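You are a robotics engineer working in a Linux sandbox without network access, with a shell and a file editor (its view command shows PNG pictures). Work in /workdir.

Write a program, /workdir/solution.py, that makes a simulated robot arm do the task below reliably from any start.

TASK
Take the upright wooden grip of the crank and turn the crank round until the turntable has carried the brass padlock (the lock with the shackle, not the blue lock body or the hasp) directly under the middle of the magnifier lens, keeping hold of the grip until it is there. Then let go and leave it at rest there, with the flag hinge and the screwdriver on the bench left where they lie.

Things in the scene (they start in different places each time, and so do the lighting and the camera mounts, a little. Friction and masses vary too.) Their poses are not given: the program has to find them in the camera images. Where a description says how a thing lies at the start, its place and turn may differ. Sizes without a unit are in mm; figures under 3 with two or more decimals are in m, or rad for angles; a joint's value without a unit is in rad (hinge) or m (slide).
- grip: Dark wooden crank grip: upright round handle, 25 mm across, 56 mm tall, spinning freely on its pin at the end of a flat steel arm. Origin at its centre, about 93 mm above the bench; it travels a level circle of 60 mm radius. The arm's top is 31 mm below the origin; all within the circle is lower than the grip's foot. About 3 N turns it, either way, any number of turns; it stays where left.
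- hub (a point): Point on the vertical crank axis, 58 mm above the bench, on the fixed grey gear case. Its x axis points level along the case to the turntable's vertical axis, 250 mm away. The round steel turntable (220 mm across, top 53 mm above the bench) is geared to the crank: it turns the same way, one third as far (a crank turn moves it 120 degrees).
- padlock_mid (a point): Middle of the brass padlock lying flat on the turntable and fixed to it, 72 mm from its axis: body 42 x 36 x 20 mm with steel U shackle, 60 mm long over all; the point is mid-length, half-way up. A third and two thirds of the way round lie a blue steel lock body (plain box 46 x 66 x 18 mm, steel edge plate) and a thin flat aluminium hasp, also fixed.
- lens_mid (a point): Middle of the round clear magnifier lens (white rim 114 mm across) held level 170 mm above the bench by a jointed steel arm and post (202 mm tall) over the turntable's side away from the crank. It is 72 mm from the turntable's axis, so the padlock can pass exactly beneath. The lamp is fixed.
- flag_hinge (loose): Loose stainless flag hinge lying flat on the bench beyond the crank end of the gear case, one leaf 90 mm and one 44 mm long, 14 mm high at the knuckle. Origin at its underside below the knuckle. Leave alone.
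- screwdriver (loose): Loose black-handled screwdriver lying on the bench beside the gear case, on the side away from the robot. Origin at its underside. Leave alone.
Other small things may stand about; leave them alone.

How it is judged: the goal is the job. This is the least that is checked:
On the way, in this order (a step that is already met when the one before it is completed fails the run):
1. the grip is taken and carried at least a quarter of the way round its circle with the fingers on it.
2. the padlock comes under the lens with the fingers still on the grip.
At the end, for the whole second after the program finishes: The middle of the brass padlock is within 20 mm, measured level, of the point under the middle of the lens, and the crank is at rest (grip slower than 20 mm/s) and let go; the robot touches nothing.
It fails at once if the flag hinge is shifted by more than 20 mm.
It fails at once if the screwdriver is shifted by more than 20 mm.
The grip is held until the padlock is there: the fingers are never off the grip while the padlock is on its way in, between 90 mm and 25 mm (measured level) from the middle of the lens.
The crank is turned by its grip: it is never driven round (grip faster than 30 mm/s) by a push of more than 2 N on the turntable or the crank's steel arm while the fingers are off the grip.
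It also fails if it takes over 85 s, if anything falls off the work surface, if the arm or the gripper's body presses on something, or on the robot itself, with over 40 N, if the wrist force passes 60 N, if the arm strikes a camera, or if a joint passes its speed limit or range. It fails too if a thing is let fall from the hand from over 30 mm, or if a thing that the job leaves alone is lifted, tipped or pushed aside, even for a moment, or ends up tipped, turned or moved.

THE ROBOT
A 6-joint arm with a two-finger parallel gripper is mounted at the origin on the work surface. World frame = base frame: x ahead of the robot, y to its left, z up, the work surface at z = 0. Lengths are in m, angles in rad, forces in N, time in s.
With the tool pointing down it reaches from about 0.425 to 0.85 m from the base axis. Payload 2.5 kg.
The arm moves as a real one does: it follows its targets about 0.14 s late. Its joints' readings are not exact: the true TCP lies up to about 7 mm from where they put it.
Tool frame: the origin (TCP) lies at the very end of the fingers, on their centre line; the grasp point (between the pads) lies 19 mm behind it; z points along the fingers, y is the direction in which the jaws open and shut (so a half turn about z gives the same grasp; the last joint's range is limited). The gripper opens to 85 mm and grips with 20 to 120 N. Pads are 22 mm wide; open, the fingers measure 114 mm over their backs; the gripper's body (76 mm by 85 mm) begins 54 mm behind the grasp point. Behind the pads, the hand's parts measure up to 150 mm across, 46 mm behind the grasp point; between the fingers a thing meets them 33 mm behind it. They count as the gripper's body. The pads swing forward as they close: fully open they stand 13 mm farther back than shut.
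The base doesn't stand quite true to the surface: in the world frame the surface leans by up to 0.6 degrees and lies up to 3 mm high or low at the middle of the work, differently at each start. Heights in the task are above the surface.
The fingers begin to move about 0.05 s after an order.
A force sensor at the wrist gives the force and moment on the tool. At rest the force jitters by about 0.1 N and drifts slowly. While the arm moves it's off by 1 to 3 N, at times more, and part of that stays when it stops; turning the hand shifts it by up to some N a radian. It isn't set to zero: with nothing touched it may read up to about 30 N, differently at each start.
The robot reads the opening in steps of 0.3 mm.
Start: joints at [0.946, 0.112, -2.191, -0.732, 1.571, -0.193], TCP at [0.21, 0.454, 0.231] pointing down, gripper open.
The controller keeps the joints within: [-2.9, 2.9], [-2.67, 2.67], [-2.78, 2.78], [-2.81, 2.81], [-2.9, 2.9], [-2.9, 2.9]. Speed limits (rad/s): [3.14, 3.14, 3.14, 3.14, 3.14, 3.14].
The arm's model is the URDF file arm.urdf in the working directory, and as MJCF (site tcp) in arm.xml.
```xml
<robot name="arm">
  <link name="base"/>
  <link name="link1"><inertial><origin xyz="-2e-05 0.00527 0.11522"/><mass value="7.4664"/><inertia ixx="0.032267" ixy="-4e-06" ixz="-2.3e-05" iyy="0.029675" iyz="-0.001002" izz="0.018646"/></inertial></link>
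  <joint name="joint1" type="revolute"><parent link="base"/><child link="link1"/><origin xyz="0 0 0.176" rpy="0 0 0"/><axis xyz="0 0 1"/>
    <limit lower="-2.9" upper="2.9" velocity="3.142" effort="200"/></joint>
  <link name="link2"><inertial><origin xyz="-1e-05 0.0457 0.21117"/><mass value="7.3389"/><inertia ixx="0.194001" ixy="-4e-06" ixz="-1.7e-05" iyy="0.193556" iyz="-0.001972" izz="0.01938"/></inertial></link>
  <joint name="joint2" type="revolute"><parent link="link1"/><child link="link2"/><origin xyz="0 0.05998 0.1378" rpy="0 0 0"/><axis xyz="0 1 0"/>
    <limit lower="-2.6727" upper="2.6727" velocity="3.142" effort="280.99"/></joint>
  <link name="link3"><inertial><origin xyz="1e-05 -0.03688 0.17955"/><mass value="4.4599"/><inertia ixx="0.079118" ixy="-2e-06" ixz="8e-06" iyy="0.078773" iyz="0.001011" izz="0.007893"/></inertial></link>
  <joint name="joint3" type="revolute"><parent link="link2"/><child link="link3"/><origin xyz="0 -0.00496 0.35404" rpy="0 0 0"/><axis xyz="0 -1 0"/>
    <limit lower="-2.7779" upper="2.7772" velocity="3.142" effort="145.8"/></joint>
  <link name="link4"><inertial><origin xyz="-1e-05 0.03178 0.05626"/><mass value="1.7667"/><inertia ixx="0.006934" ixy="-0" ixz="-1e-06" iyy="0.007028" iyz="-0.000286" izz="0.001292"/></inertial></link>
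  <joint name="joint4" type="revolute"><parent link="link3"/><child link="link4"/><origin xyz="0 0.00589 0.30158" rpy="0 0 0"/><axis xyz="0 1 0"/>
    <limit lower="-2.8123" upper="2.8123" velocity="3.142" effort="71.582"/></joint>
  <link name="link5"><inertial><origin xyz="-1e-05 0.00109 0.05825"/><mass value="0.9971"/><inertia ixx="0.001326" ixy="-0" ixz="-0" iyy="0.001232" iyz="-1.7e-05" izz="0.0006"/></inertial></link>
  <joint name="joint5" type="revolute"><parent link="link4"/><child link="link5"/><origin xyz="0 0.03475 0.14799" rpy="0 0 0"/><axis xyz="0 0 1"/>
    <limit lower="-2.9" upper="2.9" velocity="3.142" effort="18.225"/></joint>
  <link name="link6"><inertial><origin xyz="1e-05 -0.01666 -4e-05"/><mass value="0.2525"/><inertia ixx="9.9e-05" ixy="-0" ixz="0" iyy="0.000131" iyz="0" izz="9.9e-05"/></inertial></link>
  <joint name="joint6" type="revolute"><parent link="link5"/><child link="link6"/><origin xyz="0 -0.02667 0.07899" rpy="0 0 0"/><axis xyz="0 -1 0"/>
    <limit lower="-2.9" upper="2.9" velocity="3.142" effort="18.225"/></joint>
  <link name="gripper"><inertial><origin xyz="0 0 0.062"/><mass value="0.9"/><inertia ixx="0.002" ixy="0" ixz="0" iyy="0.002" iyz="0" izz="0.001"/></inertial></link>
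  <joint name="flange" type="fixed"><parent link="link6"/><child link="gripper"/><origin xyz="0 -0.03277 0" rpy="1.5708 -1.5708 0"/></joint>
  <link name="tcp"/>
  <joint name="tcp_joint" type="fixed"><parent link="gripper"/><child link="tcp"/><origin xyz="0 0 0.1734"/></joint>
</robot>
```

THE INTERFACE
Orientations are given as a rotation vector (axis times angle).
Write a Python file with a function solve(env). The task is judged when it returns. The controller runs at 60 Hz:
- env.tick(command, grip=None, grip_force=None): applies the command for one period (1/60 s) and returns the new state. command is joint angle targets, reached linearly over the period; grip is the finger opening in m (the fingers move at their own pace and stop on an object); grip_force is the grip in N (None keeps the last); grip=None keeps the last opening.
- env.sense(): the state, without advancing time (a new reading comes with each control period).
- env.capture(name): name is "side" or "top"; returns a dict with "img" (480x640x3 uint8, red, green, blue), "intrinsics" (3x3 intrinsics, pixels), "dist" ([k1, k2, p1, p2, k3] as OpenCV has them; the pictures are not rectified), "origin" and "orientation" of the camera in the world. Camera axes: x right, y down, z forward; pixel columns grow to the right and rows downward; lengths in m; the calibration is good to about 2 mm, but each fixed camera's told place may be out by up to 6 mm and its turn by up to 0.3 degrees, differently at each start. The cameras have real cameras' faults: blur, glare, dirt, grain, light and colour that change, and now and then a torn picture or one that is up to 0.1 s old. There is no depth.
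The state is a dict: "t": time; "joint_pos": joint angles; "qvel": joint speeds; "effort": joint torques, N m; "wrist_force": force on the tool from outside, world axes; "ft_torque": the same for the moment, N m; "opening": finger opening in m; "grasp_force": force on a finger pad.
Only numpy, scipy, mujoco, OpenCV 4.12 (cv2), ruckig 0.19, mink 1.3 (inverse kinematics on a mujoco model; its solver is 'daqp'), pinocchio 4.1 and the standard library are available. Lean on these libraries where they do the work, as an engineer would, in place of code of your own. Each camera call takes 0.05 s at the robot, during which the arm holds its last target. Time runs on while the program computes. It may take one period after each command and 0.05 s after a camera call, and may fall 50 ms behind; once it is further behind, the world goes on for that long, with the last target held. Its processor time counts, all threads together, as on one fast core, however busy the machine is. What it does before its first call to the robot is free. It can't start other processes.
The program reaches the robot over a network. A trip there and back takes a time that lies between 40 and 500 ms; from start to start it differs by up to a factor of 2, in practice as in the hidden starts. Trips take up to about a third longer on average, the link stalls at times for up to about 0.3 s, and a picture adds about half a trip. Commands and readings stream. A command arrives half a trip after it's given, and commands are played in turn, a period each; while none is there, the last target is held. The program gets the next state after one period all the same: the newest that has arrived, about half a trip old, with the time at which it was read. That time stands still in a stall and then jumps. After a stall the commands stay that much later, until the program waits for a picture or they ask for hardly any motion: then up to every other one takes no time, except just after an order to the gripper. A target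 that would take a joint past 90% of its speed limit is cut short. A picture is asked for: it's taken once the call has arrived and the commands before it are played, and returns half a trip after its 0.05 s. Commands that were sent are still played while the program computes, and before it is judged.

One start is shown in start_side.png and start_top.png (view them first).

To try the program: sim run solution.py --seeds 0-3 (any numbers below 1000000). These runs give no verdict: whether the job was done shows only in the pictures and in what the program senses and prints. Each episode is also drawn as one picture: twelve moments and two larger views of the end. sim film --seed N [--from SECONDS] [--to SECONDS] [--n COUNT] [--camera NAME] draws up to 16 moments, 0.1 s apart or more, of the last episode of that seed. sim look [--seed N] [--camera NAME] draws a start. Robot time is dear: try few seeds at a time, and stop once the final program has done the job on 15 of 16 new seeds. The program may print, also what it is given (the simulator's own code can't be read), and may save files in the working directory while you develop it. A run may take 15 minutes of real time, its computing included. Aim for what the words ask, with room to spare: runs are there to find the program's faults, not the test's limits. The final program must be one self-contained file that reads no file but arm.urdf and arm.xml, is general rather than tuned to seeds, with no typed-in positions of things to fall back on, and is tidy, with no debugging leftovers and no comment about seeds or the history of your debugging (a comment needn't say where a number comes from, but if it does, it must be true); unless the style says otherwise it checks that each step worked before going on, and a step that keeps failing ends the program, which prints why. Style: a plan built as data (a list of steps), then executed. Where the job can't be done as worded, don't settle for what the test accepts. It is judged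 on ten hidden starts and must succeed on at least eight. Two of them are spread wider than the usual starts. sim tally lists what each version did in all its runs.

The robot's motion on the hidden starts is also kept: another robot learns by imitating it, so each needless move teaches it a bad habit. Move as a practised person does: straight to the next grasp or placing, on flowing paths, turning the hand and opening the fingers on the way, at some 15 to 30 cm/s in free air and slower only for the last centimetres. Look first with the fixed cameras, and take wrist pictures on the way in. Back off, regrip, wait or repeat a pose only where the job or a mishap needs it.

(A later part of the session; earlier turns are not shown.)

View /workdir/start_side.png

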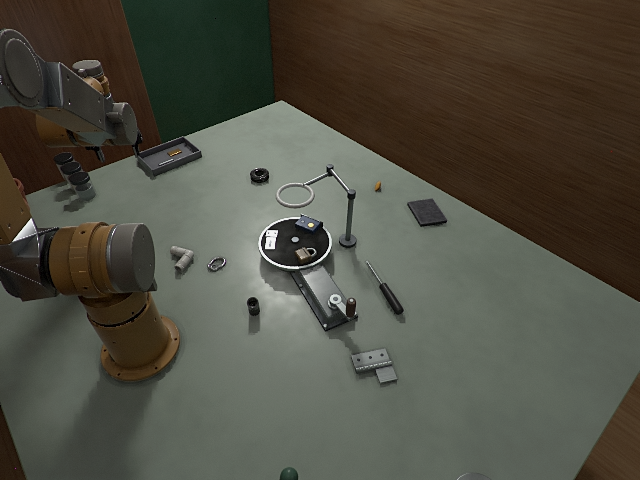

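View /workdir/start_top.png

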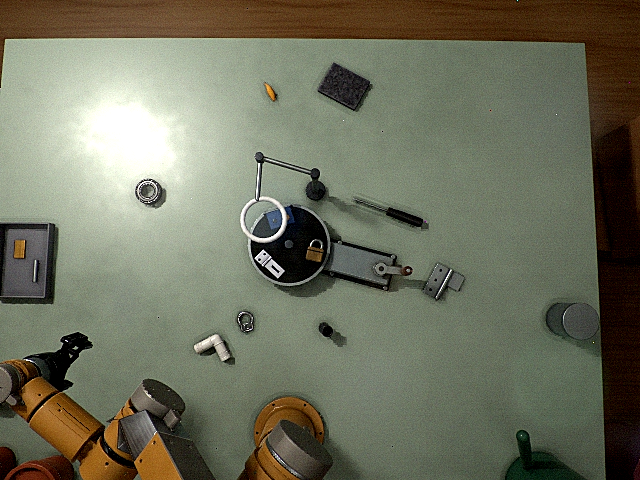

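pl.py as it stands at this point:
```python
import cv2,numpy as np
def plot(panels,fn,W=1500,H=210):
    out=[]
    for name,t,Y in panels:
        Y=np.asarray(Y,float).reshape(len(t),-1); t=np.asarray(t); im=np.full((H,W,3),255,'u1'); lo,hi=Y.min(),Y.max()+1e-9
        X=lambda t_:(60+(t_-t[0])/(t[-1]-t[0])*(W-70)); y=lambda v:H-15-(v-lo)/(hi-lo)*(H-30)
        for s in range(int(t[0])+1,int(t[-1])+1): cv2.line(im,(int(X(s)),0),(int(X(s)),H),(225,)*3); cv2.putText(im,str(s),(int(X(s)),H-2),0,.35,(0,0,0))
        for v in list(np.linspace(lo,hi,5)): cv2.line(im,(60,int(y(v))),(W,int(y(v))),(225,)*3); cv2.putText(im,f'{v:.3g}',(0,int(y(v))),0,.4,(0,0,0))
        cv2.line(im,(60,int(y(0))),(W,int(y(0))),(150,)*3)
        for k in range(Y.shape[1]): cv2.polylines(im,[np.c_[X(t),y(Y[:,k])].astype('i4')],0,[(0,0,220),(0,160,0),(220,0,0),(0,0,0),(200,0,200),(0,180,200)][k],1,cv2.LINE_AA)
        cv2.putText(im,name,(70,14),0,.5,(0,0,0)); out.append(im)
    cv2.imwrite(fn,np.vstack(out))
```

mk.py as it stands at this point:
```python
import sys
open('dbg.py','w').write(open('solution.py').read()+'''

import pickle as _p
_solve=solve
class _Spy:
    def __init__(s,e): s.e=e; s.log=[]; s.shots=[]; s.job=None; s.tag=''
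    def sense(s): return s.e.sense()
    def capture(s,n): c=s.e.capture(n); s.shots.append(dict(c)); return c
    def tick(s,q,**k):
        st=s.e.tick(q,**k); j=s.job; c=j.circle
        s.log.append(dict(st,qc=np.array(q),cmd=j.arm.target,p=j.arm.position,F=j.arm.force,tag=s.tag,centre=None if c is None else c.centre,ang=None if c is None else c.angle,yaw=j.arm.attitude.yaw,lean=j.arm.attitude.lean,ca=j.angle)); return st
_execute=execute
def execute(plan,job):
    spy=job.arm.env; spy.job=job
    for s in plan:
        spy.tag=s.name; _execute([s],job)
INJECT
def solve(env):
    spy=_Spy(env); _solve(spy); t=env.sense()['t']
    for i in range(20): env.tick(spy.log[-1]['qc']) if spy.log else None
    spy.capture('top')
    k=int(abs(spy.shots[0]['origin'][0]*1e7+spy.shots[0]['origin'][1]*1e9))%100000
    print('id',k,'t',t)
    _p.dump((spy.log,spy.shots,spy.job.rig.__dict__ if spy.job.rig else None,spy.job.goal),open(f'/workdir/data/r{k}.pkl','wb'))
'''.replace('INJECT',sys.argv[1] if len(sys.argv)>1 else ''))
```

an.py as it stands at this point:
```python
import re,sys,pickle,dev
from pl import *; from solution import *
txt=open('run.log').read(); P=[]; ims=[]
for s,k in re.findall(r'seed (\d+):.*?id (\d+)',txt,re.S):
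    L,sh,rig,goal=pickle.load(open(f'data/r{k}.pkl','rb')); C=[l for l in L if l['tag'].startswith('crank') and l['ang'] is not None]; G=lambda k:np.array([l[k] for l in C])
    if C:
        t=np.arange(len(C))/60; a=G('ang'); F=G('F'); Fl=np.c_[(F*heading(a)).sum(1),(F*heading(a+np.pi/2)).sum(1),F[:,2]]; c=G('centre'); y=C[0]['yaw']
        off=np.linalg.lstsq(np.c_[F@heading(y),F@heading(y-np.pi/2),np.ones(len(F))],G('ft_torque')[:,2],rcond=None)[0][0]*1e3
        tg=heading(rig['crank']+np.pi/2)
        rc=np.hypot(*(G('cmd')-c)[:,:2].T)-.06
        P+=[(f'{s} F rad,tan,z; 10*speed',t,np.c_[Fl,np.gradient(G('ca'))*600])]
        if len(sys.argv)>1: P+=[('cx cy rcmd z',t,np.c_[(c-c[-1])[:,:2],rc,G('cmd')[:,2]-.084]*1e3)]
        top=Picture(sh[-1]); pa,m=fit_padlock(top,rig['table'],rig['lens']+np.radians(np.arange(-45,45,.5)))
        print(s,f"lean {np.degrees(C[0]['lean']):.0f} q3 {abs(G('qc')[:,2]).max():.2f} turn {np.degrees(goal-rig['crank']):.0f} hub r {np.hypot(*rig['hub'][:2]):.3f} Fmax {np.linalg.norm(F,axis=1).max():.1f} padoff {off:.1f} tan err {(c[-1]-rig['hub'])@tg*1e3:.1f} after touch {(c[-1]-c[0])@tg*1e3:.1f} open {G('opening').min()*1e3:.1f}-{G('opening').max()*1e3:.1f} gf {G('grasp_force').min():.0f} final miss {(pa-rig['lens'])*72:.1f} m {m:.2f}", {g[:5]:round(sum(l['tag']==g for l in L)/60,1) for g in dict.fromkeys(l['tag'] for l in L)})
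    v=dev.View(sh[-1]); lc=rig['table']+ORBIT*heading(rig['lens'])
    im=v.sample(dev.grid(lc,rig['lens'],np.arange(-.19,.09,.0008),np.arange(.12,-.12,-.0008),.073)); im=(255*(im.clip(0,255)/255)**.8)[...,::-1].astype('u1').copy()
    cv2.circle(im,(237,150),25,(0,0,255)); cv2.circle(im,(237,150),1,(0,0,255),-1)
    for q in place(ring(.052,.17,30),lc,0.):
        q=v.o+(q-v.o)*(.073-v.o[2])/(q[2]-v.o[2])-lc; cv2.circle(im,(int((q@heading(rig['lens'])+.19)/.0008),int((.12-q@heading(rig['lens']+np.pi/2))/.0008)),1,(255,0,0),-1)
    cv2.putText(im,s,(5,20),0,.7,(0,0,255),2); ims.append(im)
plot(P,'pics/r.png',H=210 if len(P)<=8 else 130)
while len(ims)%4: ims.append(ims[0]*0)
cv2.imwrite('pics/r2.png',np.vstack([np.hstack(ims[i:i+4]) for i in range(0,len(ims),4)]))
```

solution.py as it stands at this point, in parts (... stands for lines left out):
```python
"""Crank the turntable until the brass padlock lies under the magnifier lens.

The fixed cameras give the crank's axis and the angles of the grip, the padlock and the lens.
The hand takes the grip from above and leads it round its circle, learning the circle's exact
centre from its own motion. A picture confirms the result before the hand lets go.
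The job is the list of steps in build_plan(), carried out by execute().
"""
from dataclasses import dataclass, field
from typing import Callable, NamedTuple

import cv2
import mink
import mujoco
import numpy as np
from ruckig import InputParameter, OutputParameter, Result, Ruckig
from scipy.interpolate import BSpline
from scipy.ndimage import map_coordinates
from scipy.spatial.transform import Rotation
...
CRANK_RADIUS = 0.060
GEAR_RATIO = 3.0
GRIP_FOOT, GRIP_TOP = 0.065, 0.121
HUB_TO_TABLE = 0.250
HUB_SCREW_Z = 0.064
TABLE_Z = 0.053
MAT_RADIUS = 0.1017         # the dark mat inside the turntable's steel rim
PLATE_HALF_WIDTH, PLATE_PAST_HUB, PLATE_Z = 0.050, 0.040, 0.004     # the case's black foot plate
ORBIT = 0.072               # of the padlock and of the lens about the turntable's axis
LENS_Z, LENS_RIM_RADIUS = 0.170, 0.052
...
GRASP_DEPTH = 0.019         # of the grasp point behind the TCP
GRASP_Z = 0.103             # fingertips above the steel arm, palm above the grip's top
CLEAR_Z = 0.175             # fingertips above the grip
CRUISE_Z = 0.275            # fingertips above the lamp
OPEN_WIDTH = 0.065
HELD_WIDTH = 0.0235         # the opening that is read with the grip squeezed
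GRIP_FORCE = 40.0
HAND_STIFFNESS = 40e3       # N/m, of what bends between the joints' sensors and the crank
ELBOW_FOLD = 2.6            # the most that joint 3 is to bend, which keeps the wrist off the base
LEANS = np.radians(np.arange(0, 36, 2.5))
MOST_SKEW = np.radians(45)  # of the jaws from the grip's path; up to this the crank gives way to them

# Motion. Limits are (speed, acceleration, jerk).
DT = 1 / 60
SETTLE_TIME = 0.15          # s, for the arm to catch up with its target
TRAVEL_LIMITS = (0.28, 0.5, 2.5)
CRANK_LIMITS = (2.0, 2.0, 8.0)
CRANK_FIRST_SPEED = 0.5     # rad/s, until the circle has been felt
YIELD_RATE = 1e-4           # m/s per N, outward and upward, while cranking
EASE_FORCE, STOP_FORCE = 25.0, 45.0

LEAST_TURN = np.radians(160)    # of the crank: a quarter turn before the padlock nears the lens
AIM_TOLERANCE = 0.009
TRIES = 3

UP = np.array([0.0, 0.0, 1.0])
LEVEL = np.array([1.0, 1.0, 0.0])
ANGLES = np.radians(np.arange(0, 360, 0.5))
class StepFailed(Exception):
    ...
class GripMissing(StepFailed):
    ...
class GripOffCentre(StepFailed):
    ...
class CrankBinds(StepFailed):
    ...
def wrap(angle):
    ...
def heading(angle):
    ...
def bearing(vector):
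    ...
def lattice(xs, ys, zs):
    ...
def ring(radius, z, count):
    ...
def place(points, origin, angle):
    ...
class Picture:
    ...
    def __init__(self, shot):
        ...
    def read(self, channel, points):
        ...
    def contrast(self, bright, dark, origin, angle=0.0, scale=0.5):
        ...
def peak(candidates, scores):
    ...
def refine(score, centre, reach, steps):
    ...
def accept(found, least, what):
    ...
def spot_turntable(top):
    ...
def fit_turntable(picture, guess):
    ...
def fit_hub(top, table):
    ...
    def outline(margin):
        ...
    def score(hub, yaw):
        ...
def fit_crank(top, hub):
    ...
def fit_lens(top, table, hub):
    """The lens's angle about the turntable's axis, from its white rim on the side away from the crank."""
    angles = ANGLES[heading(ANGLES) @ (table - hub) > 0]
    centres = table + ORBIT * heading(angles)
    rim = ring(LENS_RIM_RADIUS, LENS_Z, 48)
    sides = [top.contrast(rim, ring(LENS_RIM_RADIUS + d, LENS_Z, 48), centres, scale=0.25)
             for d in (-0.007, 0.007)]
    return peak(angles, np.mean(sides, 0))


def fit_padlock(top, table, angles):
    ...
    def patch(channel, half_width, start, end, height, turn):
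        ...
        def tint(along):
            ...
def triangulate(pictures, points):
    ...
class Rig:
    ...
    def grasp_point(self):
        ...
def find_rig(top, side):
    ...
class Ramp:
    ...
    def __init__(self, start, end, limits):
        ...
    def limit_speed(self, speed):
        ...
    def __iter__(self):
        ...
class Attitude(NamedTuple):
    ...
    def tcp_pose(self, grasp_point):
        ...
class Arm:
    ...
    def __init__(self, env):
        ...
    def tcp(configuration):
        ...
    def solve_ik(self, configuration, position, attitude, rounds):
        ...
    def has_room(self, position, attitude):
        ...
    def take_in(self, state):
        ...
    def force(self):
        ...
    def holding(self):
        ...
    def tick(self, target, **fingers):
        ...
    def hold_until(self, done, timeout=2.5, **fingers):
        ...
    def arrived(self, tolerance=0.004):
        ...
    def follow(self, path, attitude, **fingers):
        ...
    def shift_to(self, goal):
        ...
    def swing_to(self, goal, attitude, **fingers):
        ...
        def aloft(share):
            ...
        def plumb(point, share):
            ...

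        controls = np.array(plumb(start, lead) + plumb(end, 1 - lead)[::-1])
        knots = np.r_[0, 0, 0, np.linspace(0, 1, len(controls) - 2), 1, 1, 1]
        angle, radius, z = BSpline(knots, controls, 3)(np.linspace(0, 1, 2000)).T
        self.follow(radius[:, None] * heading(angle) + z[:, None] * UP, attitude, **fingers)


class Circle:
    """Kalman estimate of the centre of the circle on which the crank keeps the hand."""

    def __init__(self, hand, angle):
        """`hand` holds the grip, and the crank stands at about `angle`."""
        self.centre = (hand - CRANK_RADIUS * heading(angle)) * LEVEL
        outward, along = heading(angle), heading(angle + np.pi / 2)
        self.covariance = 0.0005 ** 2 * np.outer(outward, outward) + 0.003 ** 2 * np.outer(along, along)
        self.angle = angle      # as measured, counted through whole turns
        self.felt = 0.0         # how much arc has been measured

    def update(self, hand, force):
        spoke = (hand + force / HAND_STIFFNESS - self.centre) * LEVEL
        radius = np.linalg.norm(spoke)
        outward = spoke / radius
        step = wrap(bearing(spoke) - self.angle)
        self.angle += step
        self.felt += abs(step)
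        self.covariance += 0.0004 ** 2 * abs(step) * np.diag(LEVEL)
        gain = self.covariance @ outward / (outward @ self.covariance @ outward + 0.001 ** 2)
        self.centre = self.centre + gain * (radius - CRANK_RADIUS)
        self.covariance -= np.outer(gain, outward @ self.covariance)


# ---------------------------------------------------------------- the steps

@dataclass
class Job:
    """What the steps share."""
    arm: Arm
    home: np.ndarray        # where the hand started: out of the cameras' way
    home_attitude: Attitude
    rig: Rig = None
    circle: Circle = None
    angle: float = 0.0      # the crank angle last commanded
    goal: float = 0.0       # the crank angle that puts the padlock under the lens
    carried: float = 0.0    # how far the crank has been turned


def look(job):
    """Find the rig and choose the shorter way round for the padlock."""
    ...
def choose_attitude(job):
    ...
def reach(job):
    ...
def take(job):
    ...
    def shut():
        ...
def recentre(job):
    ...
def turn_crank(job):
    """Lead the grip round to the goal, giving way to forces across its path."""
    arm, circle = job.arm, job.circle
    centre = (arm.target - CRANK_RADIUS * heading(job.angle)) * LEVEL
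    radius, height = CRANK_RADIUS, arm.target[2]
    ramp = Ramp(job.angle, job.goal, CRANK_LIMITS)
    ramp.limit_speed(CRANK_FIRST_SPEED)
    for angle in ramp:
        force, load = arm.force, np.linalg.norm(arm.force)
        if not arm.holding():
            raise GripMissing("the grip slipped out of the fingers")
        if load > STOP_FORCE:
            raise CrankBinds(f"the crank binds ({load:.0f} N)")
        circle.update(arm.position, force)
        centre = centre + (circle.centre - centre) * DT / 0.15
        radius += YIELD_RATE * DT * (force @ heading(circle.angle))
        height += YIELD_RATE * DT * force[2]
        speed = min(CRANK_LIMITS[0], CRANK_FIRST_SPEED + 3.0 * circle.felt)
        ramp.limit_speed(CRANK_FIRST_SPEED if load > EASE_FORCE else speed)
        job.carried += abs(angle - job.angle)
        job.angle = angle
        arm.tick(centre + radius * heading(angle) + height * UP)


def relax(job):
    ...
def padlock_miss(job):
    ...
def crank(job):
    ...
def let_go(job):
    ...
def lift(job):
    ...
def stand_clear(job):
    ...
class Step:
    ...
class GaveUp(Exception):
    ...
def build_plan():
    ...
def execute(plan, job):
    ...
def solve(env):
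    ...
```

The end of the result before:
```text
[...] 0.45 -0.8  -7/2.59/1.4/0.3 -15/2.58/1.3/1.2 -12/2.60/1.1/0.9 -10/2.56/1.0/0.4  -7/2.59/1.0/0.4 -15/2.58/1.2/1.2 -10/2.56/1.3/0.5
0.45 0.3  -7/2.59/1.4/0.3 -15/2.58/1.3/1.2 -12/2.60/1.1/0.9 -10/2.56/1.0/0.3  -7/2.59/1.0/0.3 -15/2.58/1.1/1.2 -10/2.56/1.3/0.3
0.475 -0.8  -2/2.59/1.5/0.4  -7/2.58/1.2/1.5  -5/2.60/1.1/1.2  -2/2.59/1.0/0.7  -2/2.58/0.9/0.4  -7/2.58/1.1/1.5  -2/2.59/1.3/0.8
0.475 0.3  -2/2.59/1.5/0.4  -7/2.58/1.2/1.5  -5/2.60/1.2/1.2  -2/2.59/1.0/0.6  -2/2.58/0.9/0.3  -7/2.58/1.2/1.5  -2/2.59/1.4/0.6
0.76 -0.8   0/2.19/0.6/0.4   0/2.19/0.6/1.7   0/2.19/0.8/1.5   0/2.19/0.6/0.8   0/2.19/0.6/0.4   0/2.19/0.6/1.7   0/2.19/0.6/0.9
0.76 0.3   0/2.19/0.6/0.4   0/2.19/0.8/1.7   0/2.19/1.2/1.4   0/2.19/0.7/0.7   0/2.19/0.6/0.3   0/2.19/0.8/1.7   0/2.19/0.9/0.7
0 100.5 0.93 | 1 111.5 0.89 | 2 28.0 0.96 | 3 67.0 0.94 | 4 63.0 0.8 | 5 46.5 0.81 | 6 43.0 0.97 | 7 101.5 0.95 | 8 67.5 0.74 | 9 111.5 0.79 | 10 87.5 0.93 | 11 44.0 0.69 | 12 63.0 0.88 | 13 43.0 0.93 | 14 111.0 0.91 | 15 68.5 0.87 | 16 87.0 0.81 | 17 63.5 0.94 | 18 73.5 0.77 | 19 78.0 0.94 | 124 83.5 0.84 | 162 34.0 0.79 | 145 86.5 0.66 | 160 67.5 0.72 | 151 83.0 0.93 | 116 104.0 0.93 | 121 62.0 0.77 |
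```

```bash
cd /workdir; sed -i 's/(-0.007, 0.007)\]/(-0.008, 0.008)]/' solution.py; python3 mk.py; sim run dbg.py --seeds 151,116,121,124 | tee run.log; python3 an.py; cp $(grep -oP '/workdir\S+_151.png' run.log) pics/f.png
```

View /workdir/pics/f.png

View /workdir/pics/r.png

View /workdir/pics/r2.png

```text
seed 151: ran (15.42 s)
  peaks (forces smoothed over 0.04 s; joint_speed as a share of its limit): {'wrist_N': 32.18, 'joint_speed': 0.3}
  printed:
    the padlock is under the lens, 0.0 mm from its middle
    id 8307 t 13.3417
seed 116: ran (14.34 s)
  peaks (forces smoothed over 0.04 s; joint_speed as a share of its limit): {'wrist_N': 27.27, 'joint_speed': 0.29}
  printed:
    the padlock is under the lens, 2.5 mm from its middle
    id 86747 t 12.25
seed 121: ran (15.62 s)
  peaks (forces smoothed over 0.04 s; joint_speed as a share of its limit): {'wrist_N': 13.64, 'joint_speed': 0.3}
  printed:
    the padlock is under the lens, 0.6 mm from its middle
    id 3743 t 13.3667
seed 124: ran (16.18 s)
  peaks (forces smoothed over 0.04 s; joint_speed as a share of its limit): {'wrist_N': 12.11, 'joint_speed': 0.31}
  printed:
    the padlock is under the lens, 1.9 mm from its middle
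    id 31046 t 13.8
seed 116 drawn, picture: /workdir/pics/film_42_116.png
seed 121 drawn, picture: /workdir/pics/film_42_121.png
seed 124 drawn, picture: /workdir/pics/film_42_124.png
seed 151 drawn, picture: /workdir/pics/film_42_151.png
4 run
151 lean -15 q3 2.56 turn -500 hub r 0.424 Fmax 32.7 padoff 46.4 tan err 5.2 after touch -2.5 open 23.5-23.5 gf 40 final miss 0.0 m 0.83 {'reach': 4.2, 'take ': 0.6, 'crank': 6.1, 'let g': 0.4, 'lift ': 1.1}
116 lean -12 q3 2.56 turn 470 hub r 0.435 Fmax 28.1 padoff 38.0 tan err -3.9 after touch -0.2 open 23.5-23.5 gf 40 final miss 2.5 m 0.64 {'reach': 3.3, 'take ': 0.6, 'crank': 5.9, 'let g': 0.4, 'lift ': 1.1}
121 lean -15 q3 2.54 turn 479 hub r 0.427 Fmax 13.9 padoff 44.3 tan err 6.2 after touch -0.1 open 23.5-23.5 gf 40 final miss 0.0 m 0.97 {'reach': 3.8, 'take ': 0.7, 'crank': 6.0, 'let g': 0.5, 'lift ': 1.2}
124 lean -12 q3 2.59 turn 523 hub r 0.442 Fmax 13.0 padoff 34.5 tan err -0.2 after touch -1.2 open 23.5-23.5 gf 41 final miss 1.9 m 0.92 {'reach': 3.4, 'take ': 0.8, 'crank': 6.4, 'let g': 0.5, 'lift ': 1.3}
```

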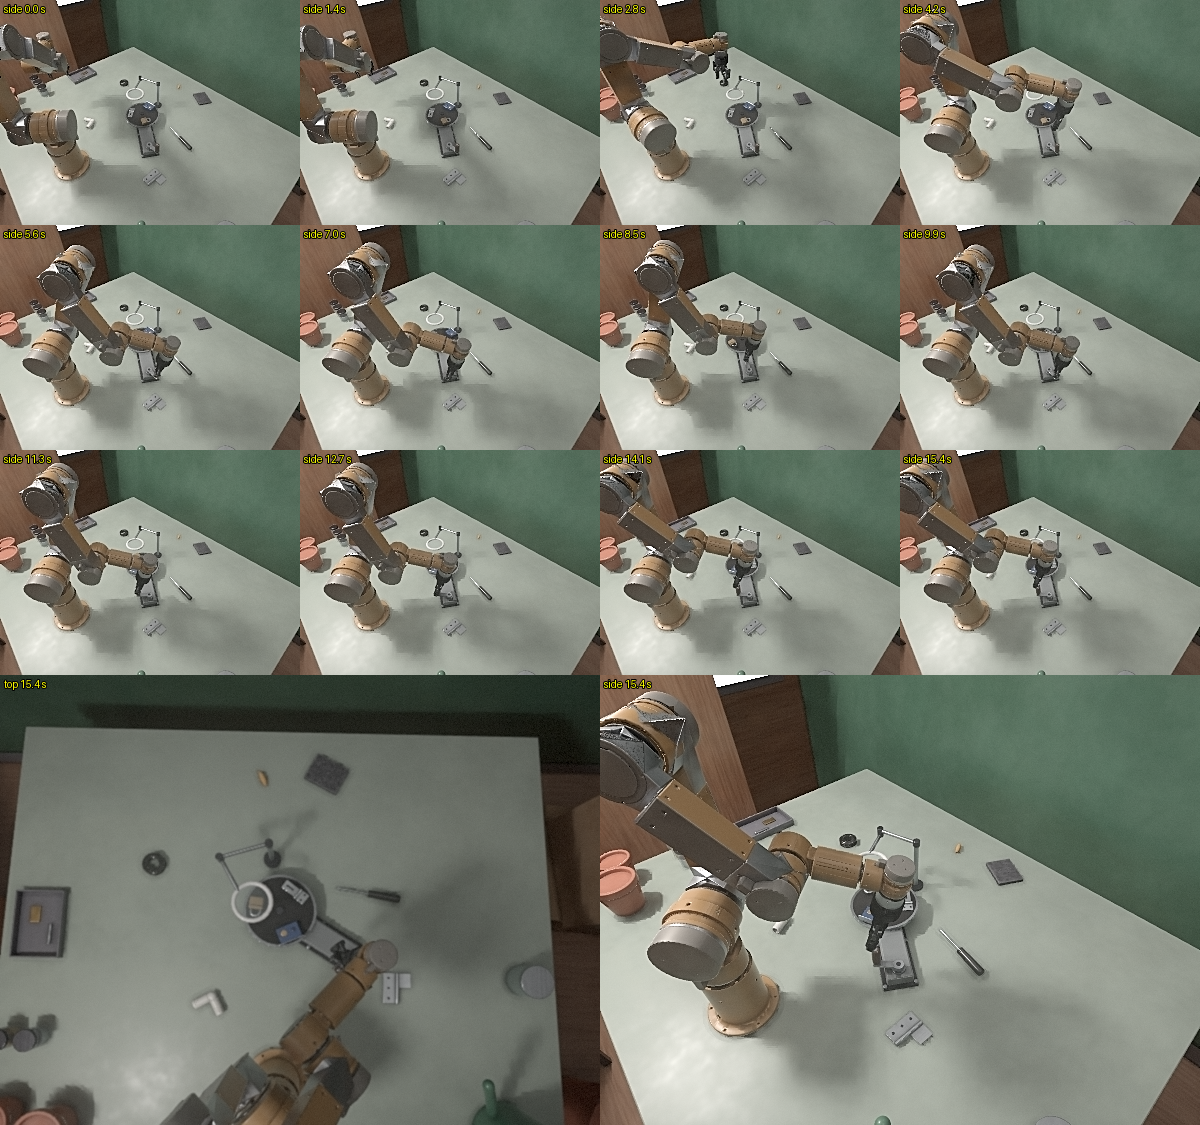

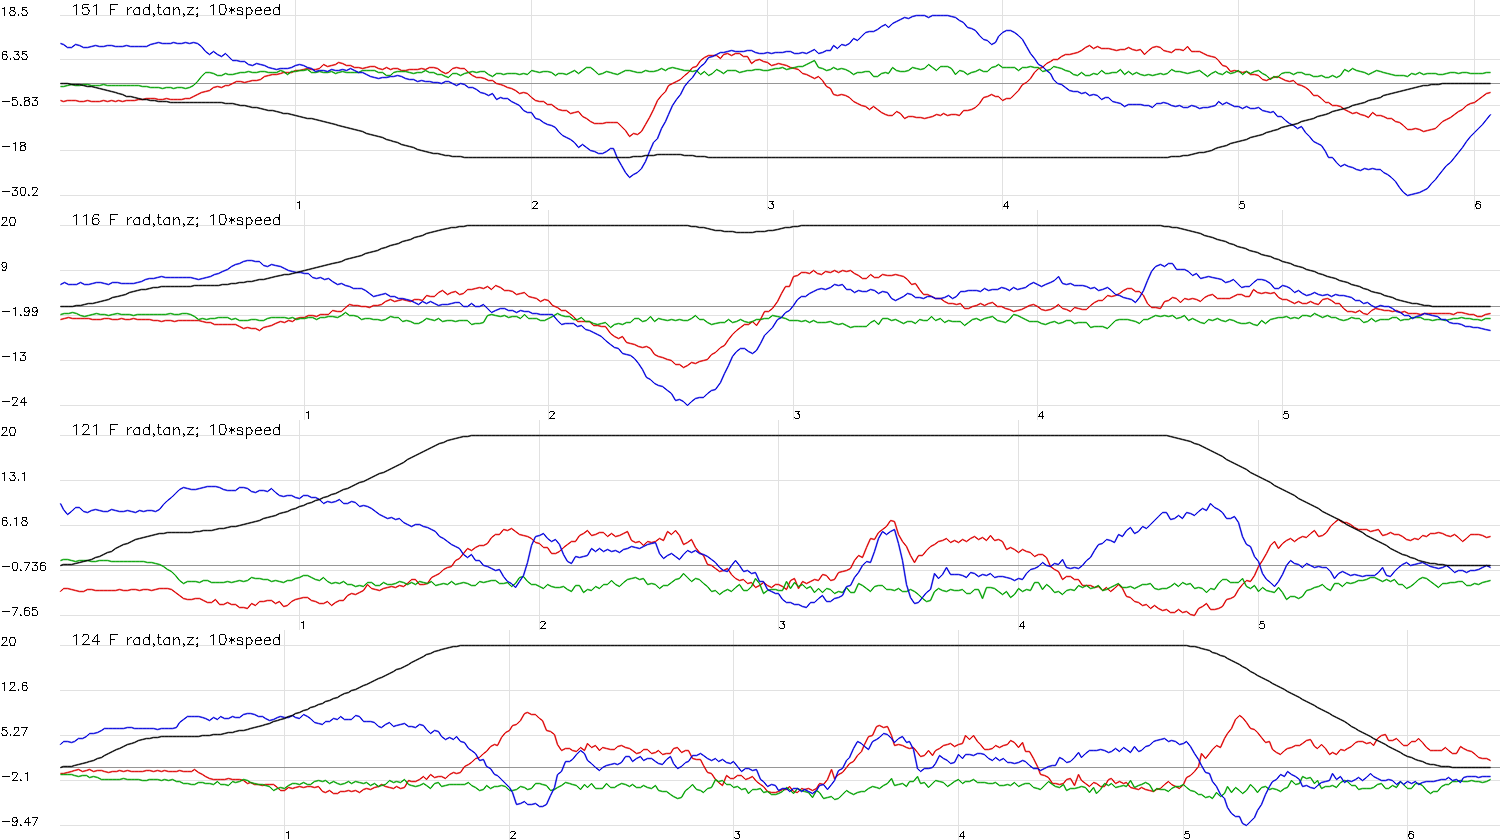

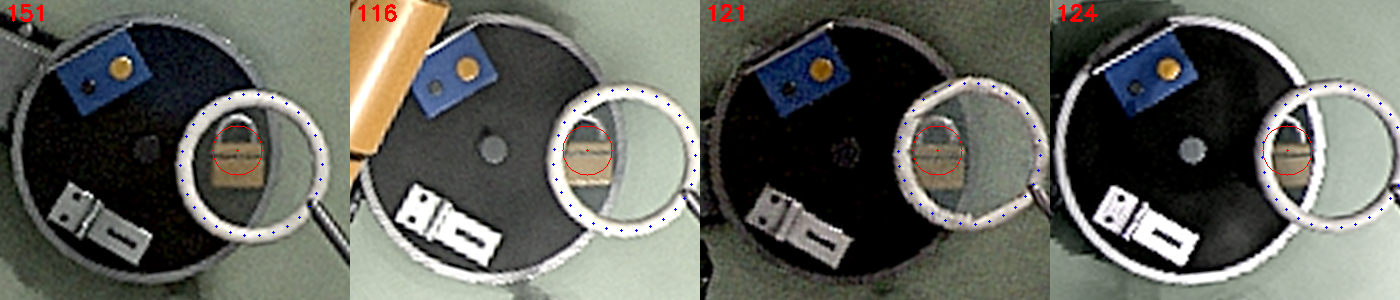

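```bash
cd /workdir; python3 - <<'E'
from pl import *; from solution import *; import pickle
P=[]
for k in (8307,86747,3743,79356):
    L,sh,rig,goal=pickle.load(open(f'data/r{k}.pkl','rb')); C=[l for l in L if l['tag'].startswith('crank')]; G=lambda k:np.array([l[k] for l in C]); t=np.arange(len(C))/60
    p=G('p'); z0=G('cmd')[0,2]; c=G('centre'); a=G('ang')
    P+=[(f'{k} zmeas, zcmd, Fz/10, cos(out)',t,np.c_[(p[:,2]-z0)*1e3,(G('cmd')[:,2]-z0)*1e3,G('F')[:,2]/10,np.cos(a-bearing(rig['hub']))]),('rmeas rcmd Fr/10',t,np.c_[(np.hypot(*(p-c[-1])[:,:2].T)-.06)*1e3,(np.hypot(*(G('cmd')-c[-1])[:,:2].T)-.06)*1e3,(G('F')*heading(a)).sum(1)/10])]
plot(P,'pics/r.png',H=190)
E
```

View /workdir/pics/r.png

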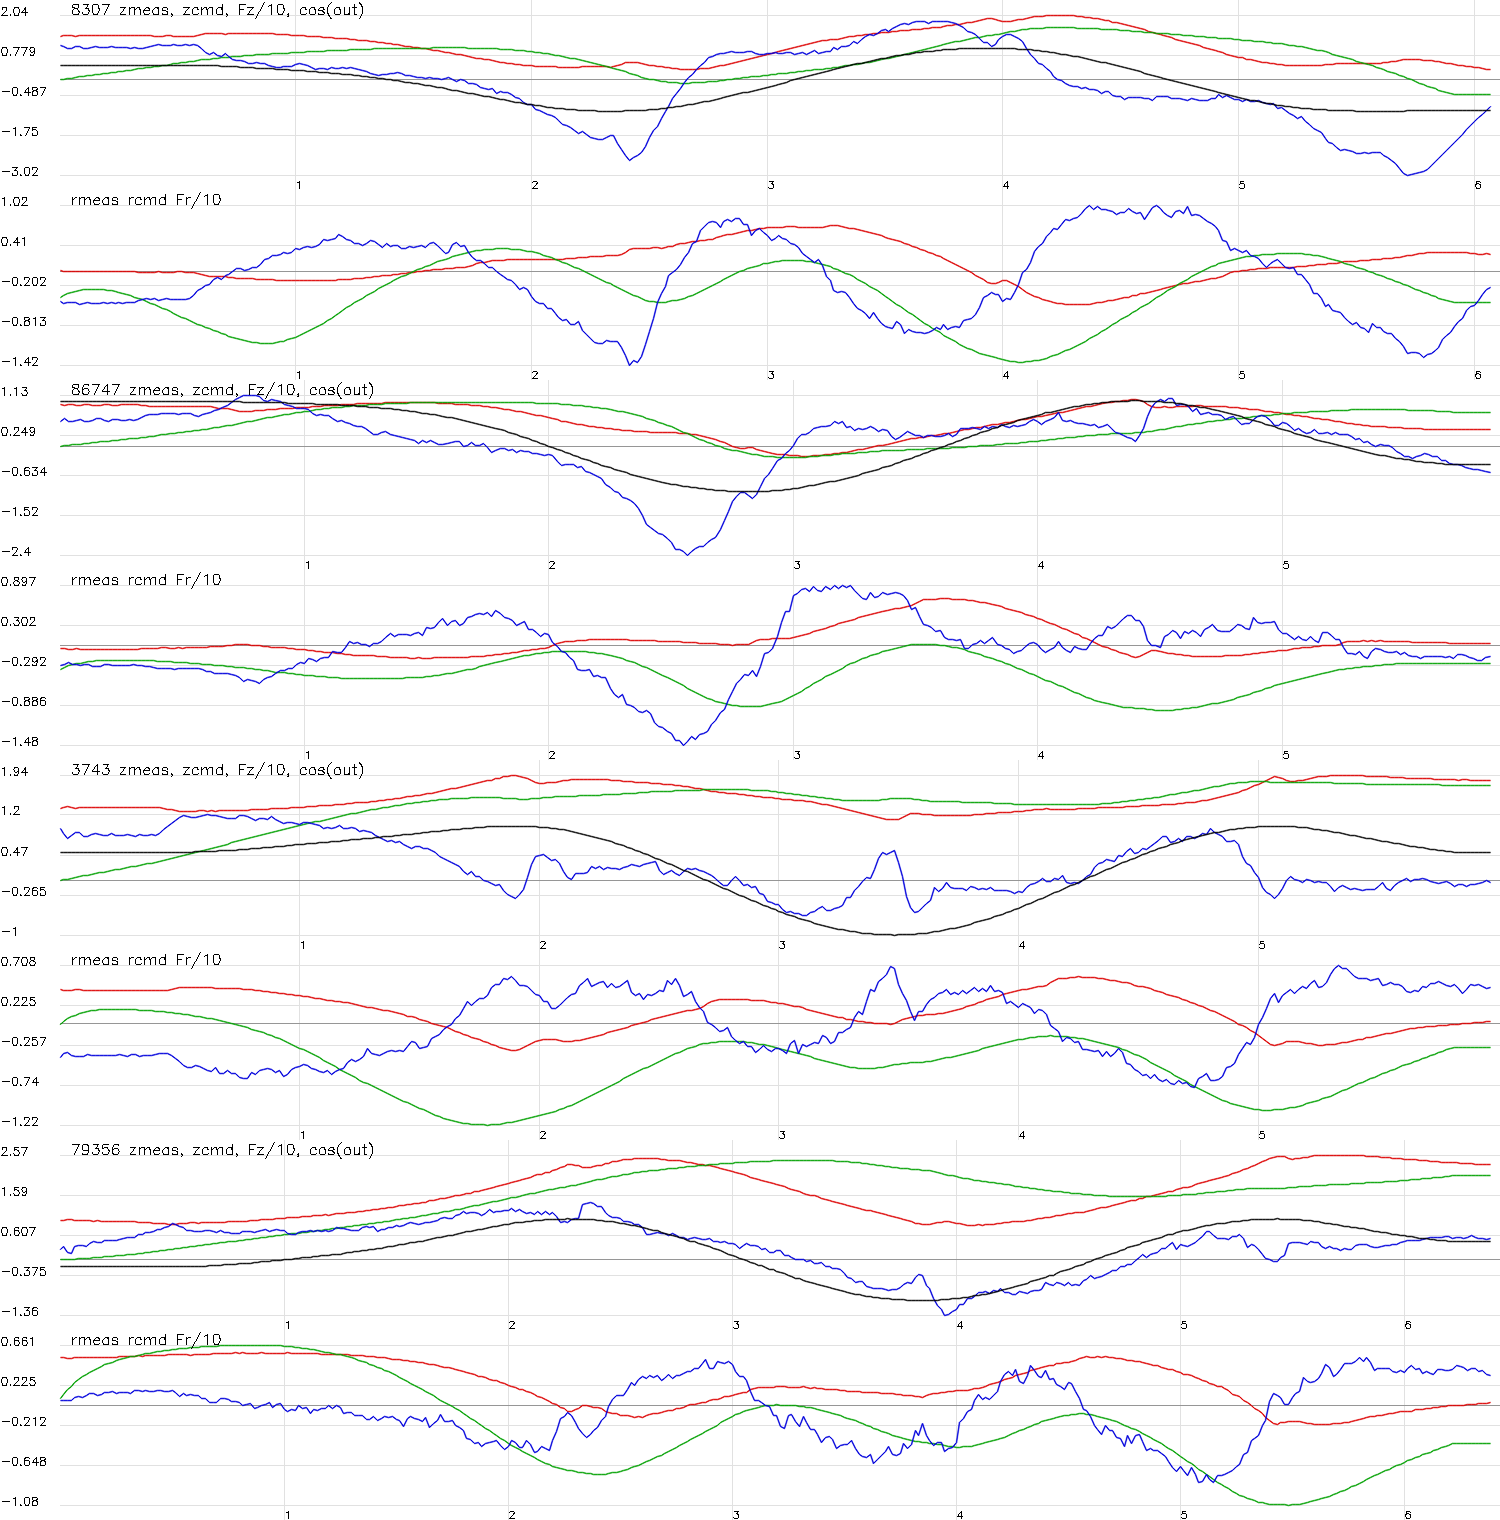

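```bash
cd /workdir; python3 - <<'E'
s=open('solution.py').read()
def rep(a,b):
    global s
    assert s.count(a)==1,a
    s=s.replace(a,b)
def cut(a,b,new):
    global s
    i=s.index(a); j=s.index(b,i); s=s[:i]+new+s[j:]
cut("class Circle:","# ---------------------------------------------------------------- the steps",'''class Circle:
    """Kalman estimate of the circle on which the crank keeps the hand.

    The state is the centre's x, y and z, and the rise over one radius along x and along y.
    """

    def __init__(self, hand, angle):
        """`hand` holds the grip, and the crank stands at about `angle`."""
        self.state = np.r_[hand - CRANK_RADIUS * heading(angle), 0.0, 0.0]
        along = np.r_[heading(angle + np.pi / 2), 0.0, 0.0]
        self.covariance = (np.diag([0.0005, 0.0005, 0.001, 0.0007, 0.0007]) ** 2
                           + 0.003 ** 2 * np.outer(along, along))
        self.angle = angle      # as measured, counted through whole turns
        self.felt = 0.0         # how much arc has been measured

    def point(self, angle):
        outward = heading(angle)
        return self.state[:3] + CRANK_RADIUS * outward + (self.state[3:] @ outward[:2]) * UP

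    def update(self, hand, force):
        hand = hand + force / HAND_STIFFNESS
        step = wrap(bearing(hand - self.state[:3]) - self.angle)
        self.angle += step
        self.felt += abs(step)
        self.covariance += 0.0002 ** 2 * abs(step) * np.eye(5)
        outward = heading(self.angle)
        residual = np.array([outward, UP]) @ (hand - self.point(self.angle))
        slope = np.array([np.r_[outward, 0.0, 0.0], np.r_[UP, outward[:2]]])
        spread = slope @ self.covariance @ slope.T + 0.001 ** 2 * np.eye(2)
        gain = self.covariance @ slope.T @ np.linalg.inv(spread)
        self.state = self.state + gain @ residual
        self.covariance -= gain @ slope @ self.covariance


''')
cut('''    centre = (arm.target - CRANK''','''    ramp = Ramp(job.angle''','''    offset = arm.target - circle.point(job.angle)
''')
cut('''        circle.update(arm''','''        speed = min''','''        before = circle.point(angle)
        circle.update(arm.position, force)
        offset = (offset + before - circle.point(angle)) * (1 - DT / BLEND_TIME)
''')
rep("centre + radius * heading(angle) + height * UP","circle.point(angle) + offset")
rep("giving way to forces across its path.","on the circle as it has been felt so far.")
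rep("YIELD_RATE = 1e-4           # m/s per N, outward and upward, while cranking","BLEND_TIME = 0.15           # s, over which the hand takes up a change in the circle's estimate\nYIELD_RATE = 1e-4           # m/s per N, when easing off a crank that binds")
rep("learning the circle's exact\ncentre from","learning the circle's exact\nplace from")
open('solution.py','w').write(s)
E
sed -i 's/else c.centre/else c.state[:3]/' mk.py; sed -i "s/rcond=None)\[0\]\[0\]\*1e3/rcond=None)[0][0]*1e3+171*np.sin(C[0]['lean'])/" an.py
python3 mk.py; sim run dbg.py --seeds 151,116,1,3 > run.log; grep -v drawn run.log; python3 an.py
```

View /workdir/pics/r.png

```text
seed 151: ran (15.37 s)
  peaks (forces smoothed over 0.04 s; joint_speed as a share of its limit): {'wrist_N': 14.06, 'joint_speed': 0.3}
  printed:
    the padlock is under the lens, 0.6 mm from its middle
    id 8307 t 13.2917
seed 116: ran (14.31 s)
  peaks (forces smoothed over 0.04 s; joint_speed as a share of its limit): {'wrist_N': 25.11, 'joint_speed': 0.29}
  printed:
    the padlock is under the lens, 2.5 mm from its middle
    id 86747 t 12.2167
seed 1: ran (15.18 s)
  peaks (forces smoothed over 0.04 s; joint_speed as a share of its limit): {'wrist_N': 17.5, 'joint_speed': 0.28}
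  printed:
    the padlock is under the lens, 0.6 mm from its middle
    id 71601 t 12.9583
seed 3: ran (16.87 s)
  peaks (forces smoothed over 0.04 s; joint_speed as a share of its limit): {'wrist_N': 26.85, 'joint_speed': 0.28}
  printed:
    the padlock is under the lens, 1.3 mm from its middle
    id 79356 t 14.625
4 run
151 lean -15 q3 2.56 turn -500 hub r 0.424 Fmax 14.8 padoff -1.0 tan err 5.1 after touch -2.6 open 23.5-23.5 gf 39 final miss 0.6 m 0.82 {'reach': 4.2, 'take ': 0.6, 'crank': 6.0, 'let g': 0.4, 'lift ': 1.1}
116 lean -12 q3 2.56 turn 470 hub r 0.435 Fmax 26.1 padoff 1.1 tan err -3.9 after touch -0.2 open 23.5-23.5 gf 40 final miss 2.5 m 0.64 {'reach': 3.3, 'take ': 0.6, 'crank': 5.8, 'let g': 0.4, 'lift ': 1.1}
1 lean 0 q3 2.25 turn -493 hub r 0.580 Fmax 19.9 padoff -2.0 tan err 4.4 after touch -2.3 open 23.5-23.5 gf 40 final miss -0.6 m 0.68 {'reach': 3.4, 'take ': 0.7, 'crank': 6.0, 'let g': 0.5, 'lift ': 1.2}
3 lean 0 q3 2.34 turn 536 hub r 0.556 Fmax 28.2 padoff -4.5 tan err -0.7 after touch -0.1 open 23.5-23.5 gf 41 final miss 1.3 m 1.22 {'reach': 4.6, 'take ': 0.7, 'crank': 6.4, 'let g': 0.5, 'lift ': 1.2}
```

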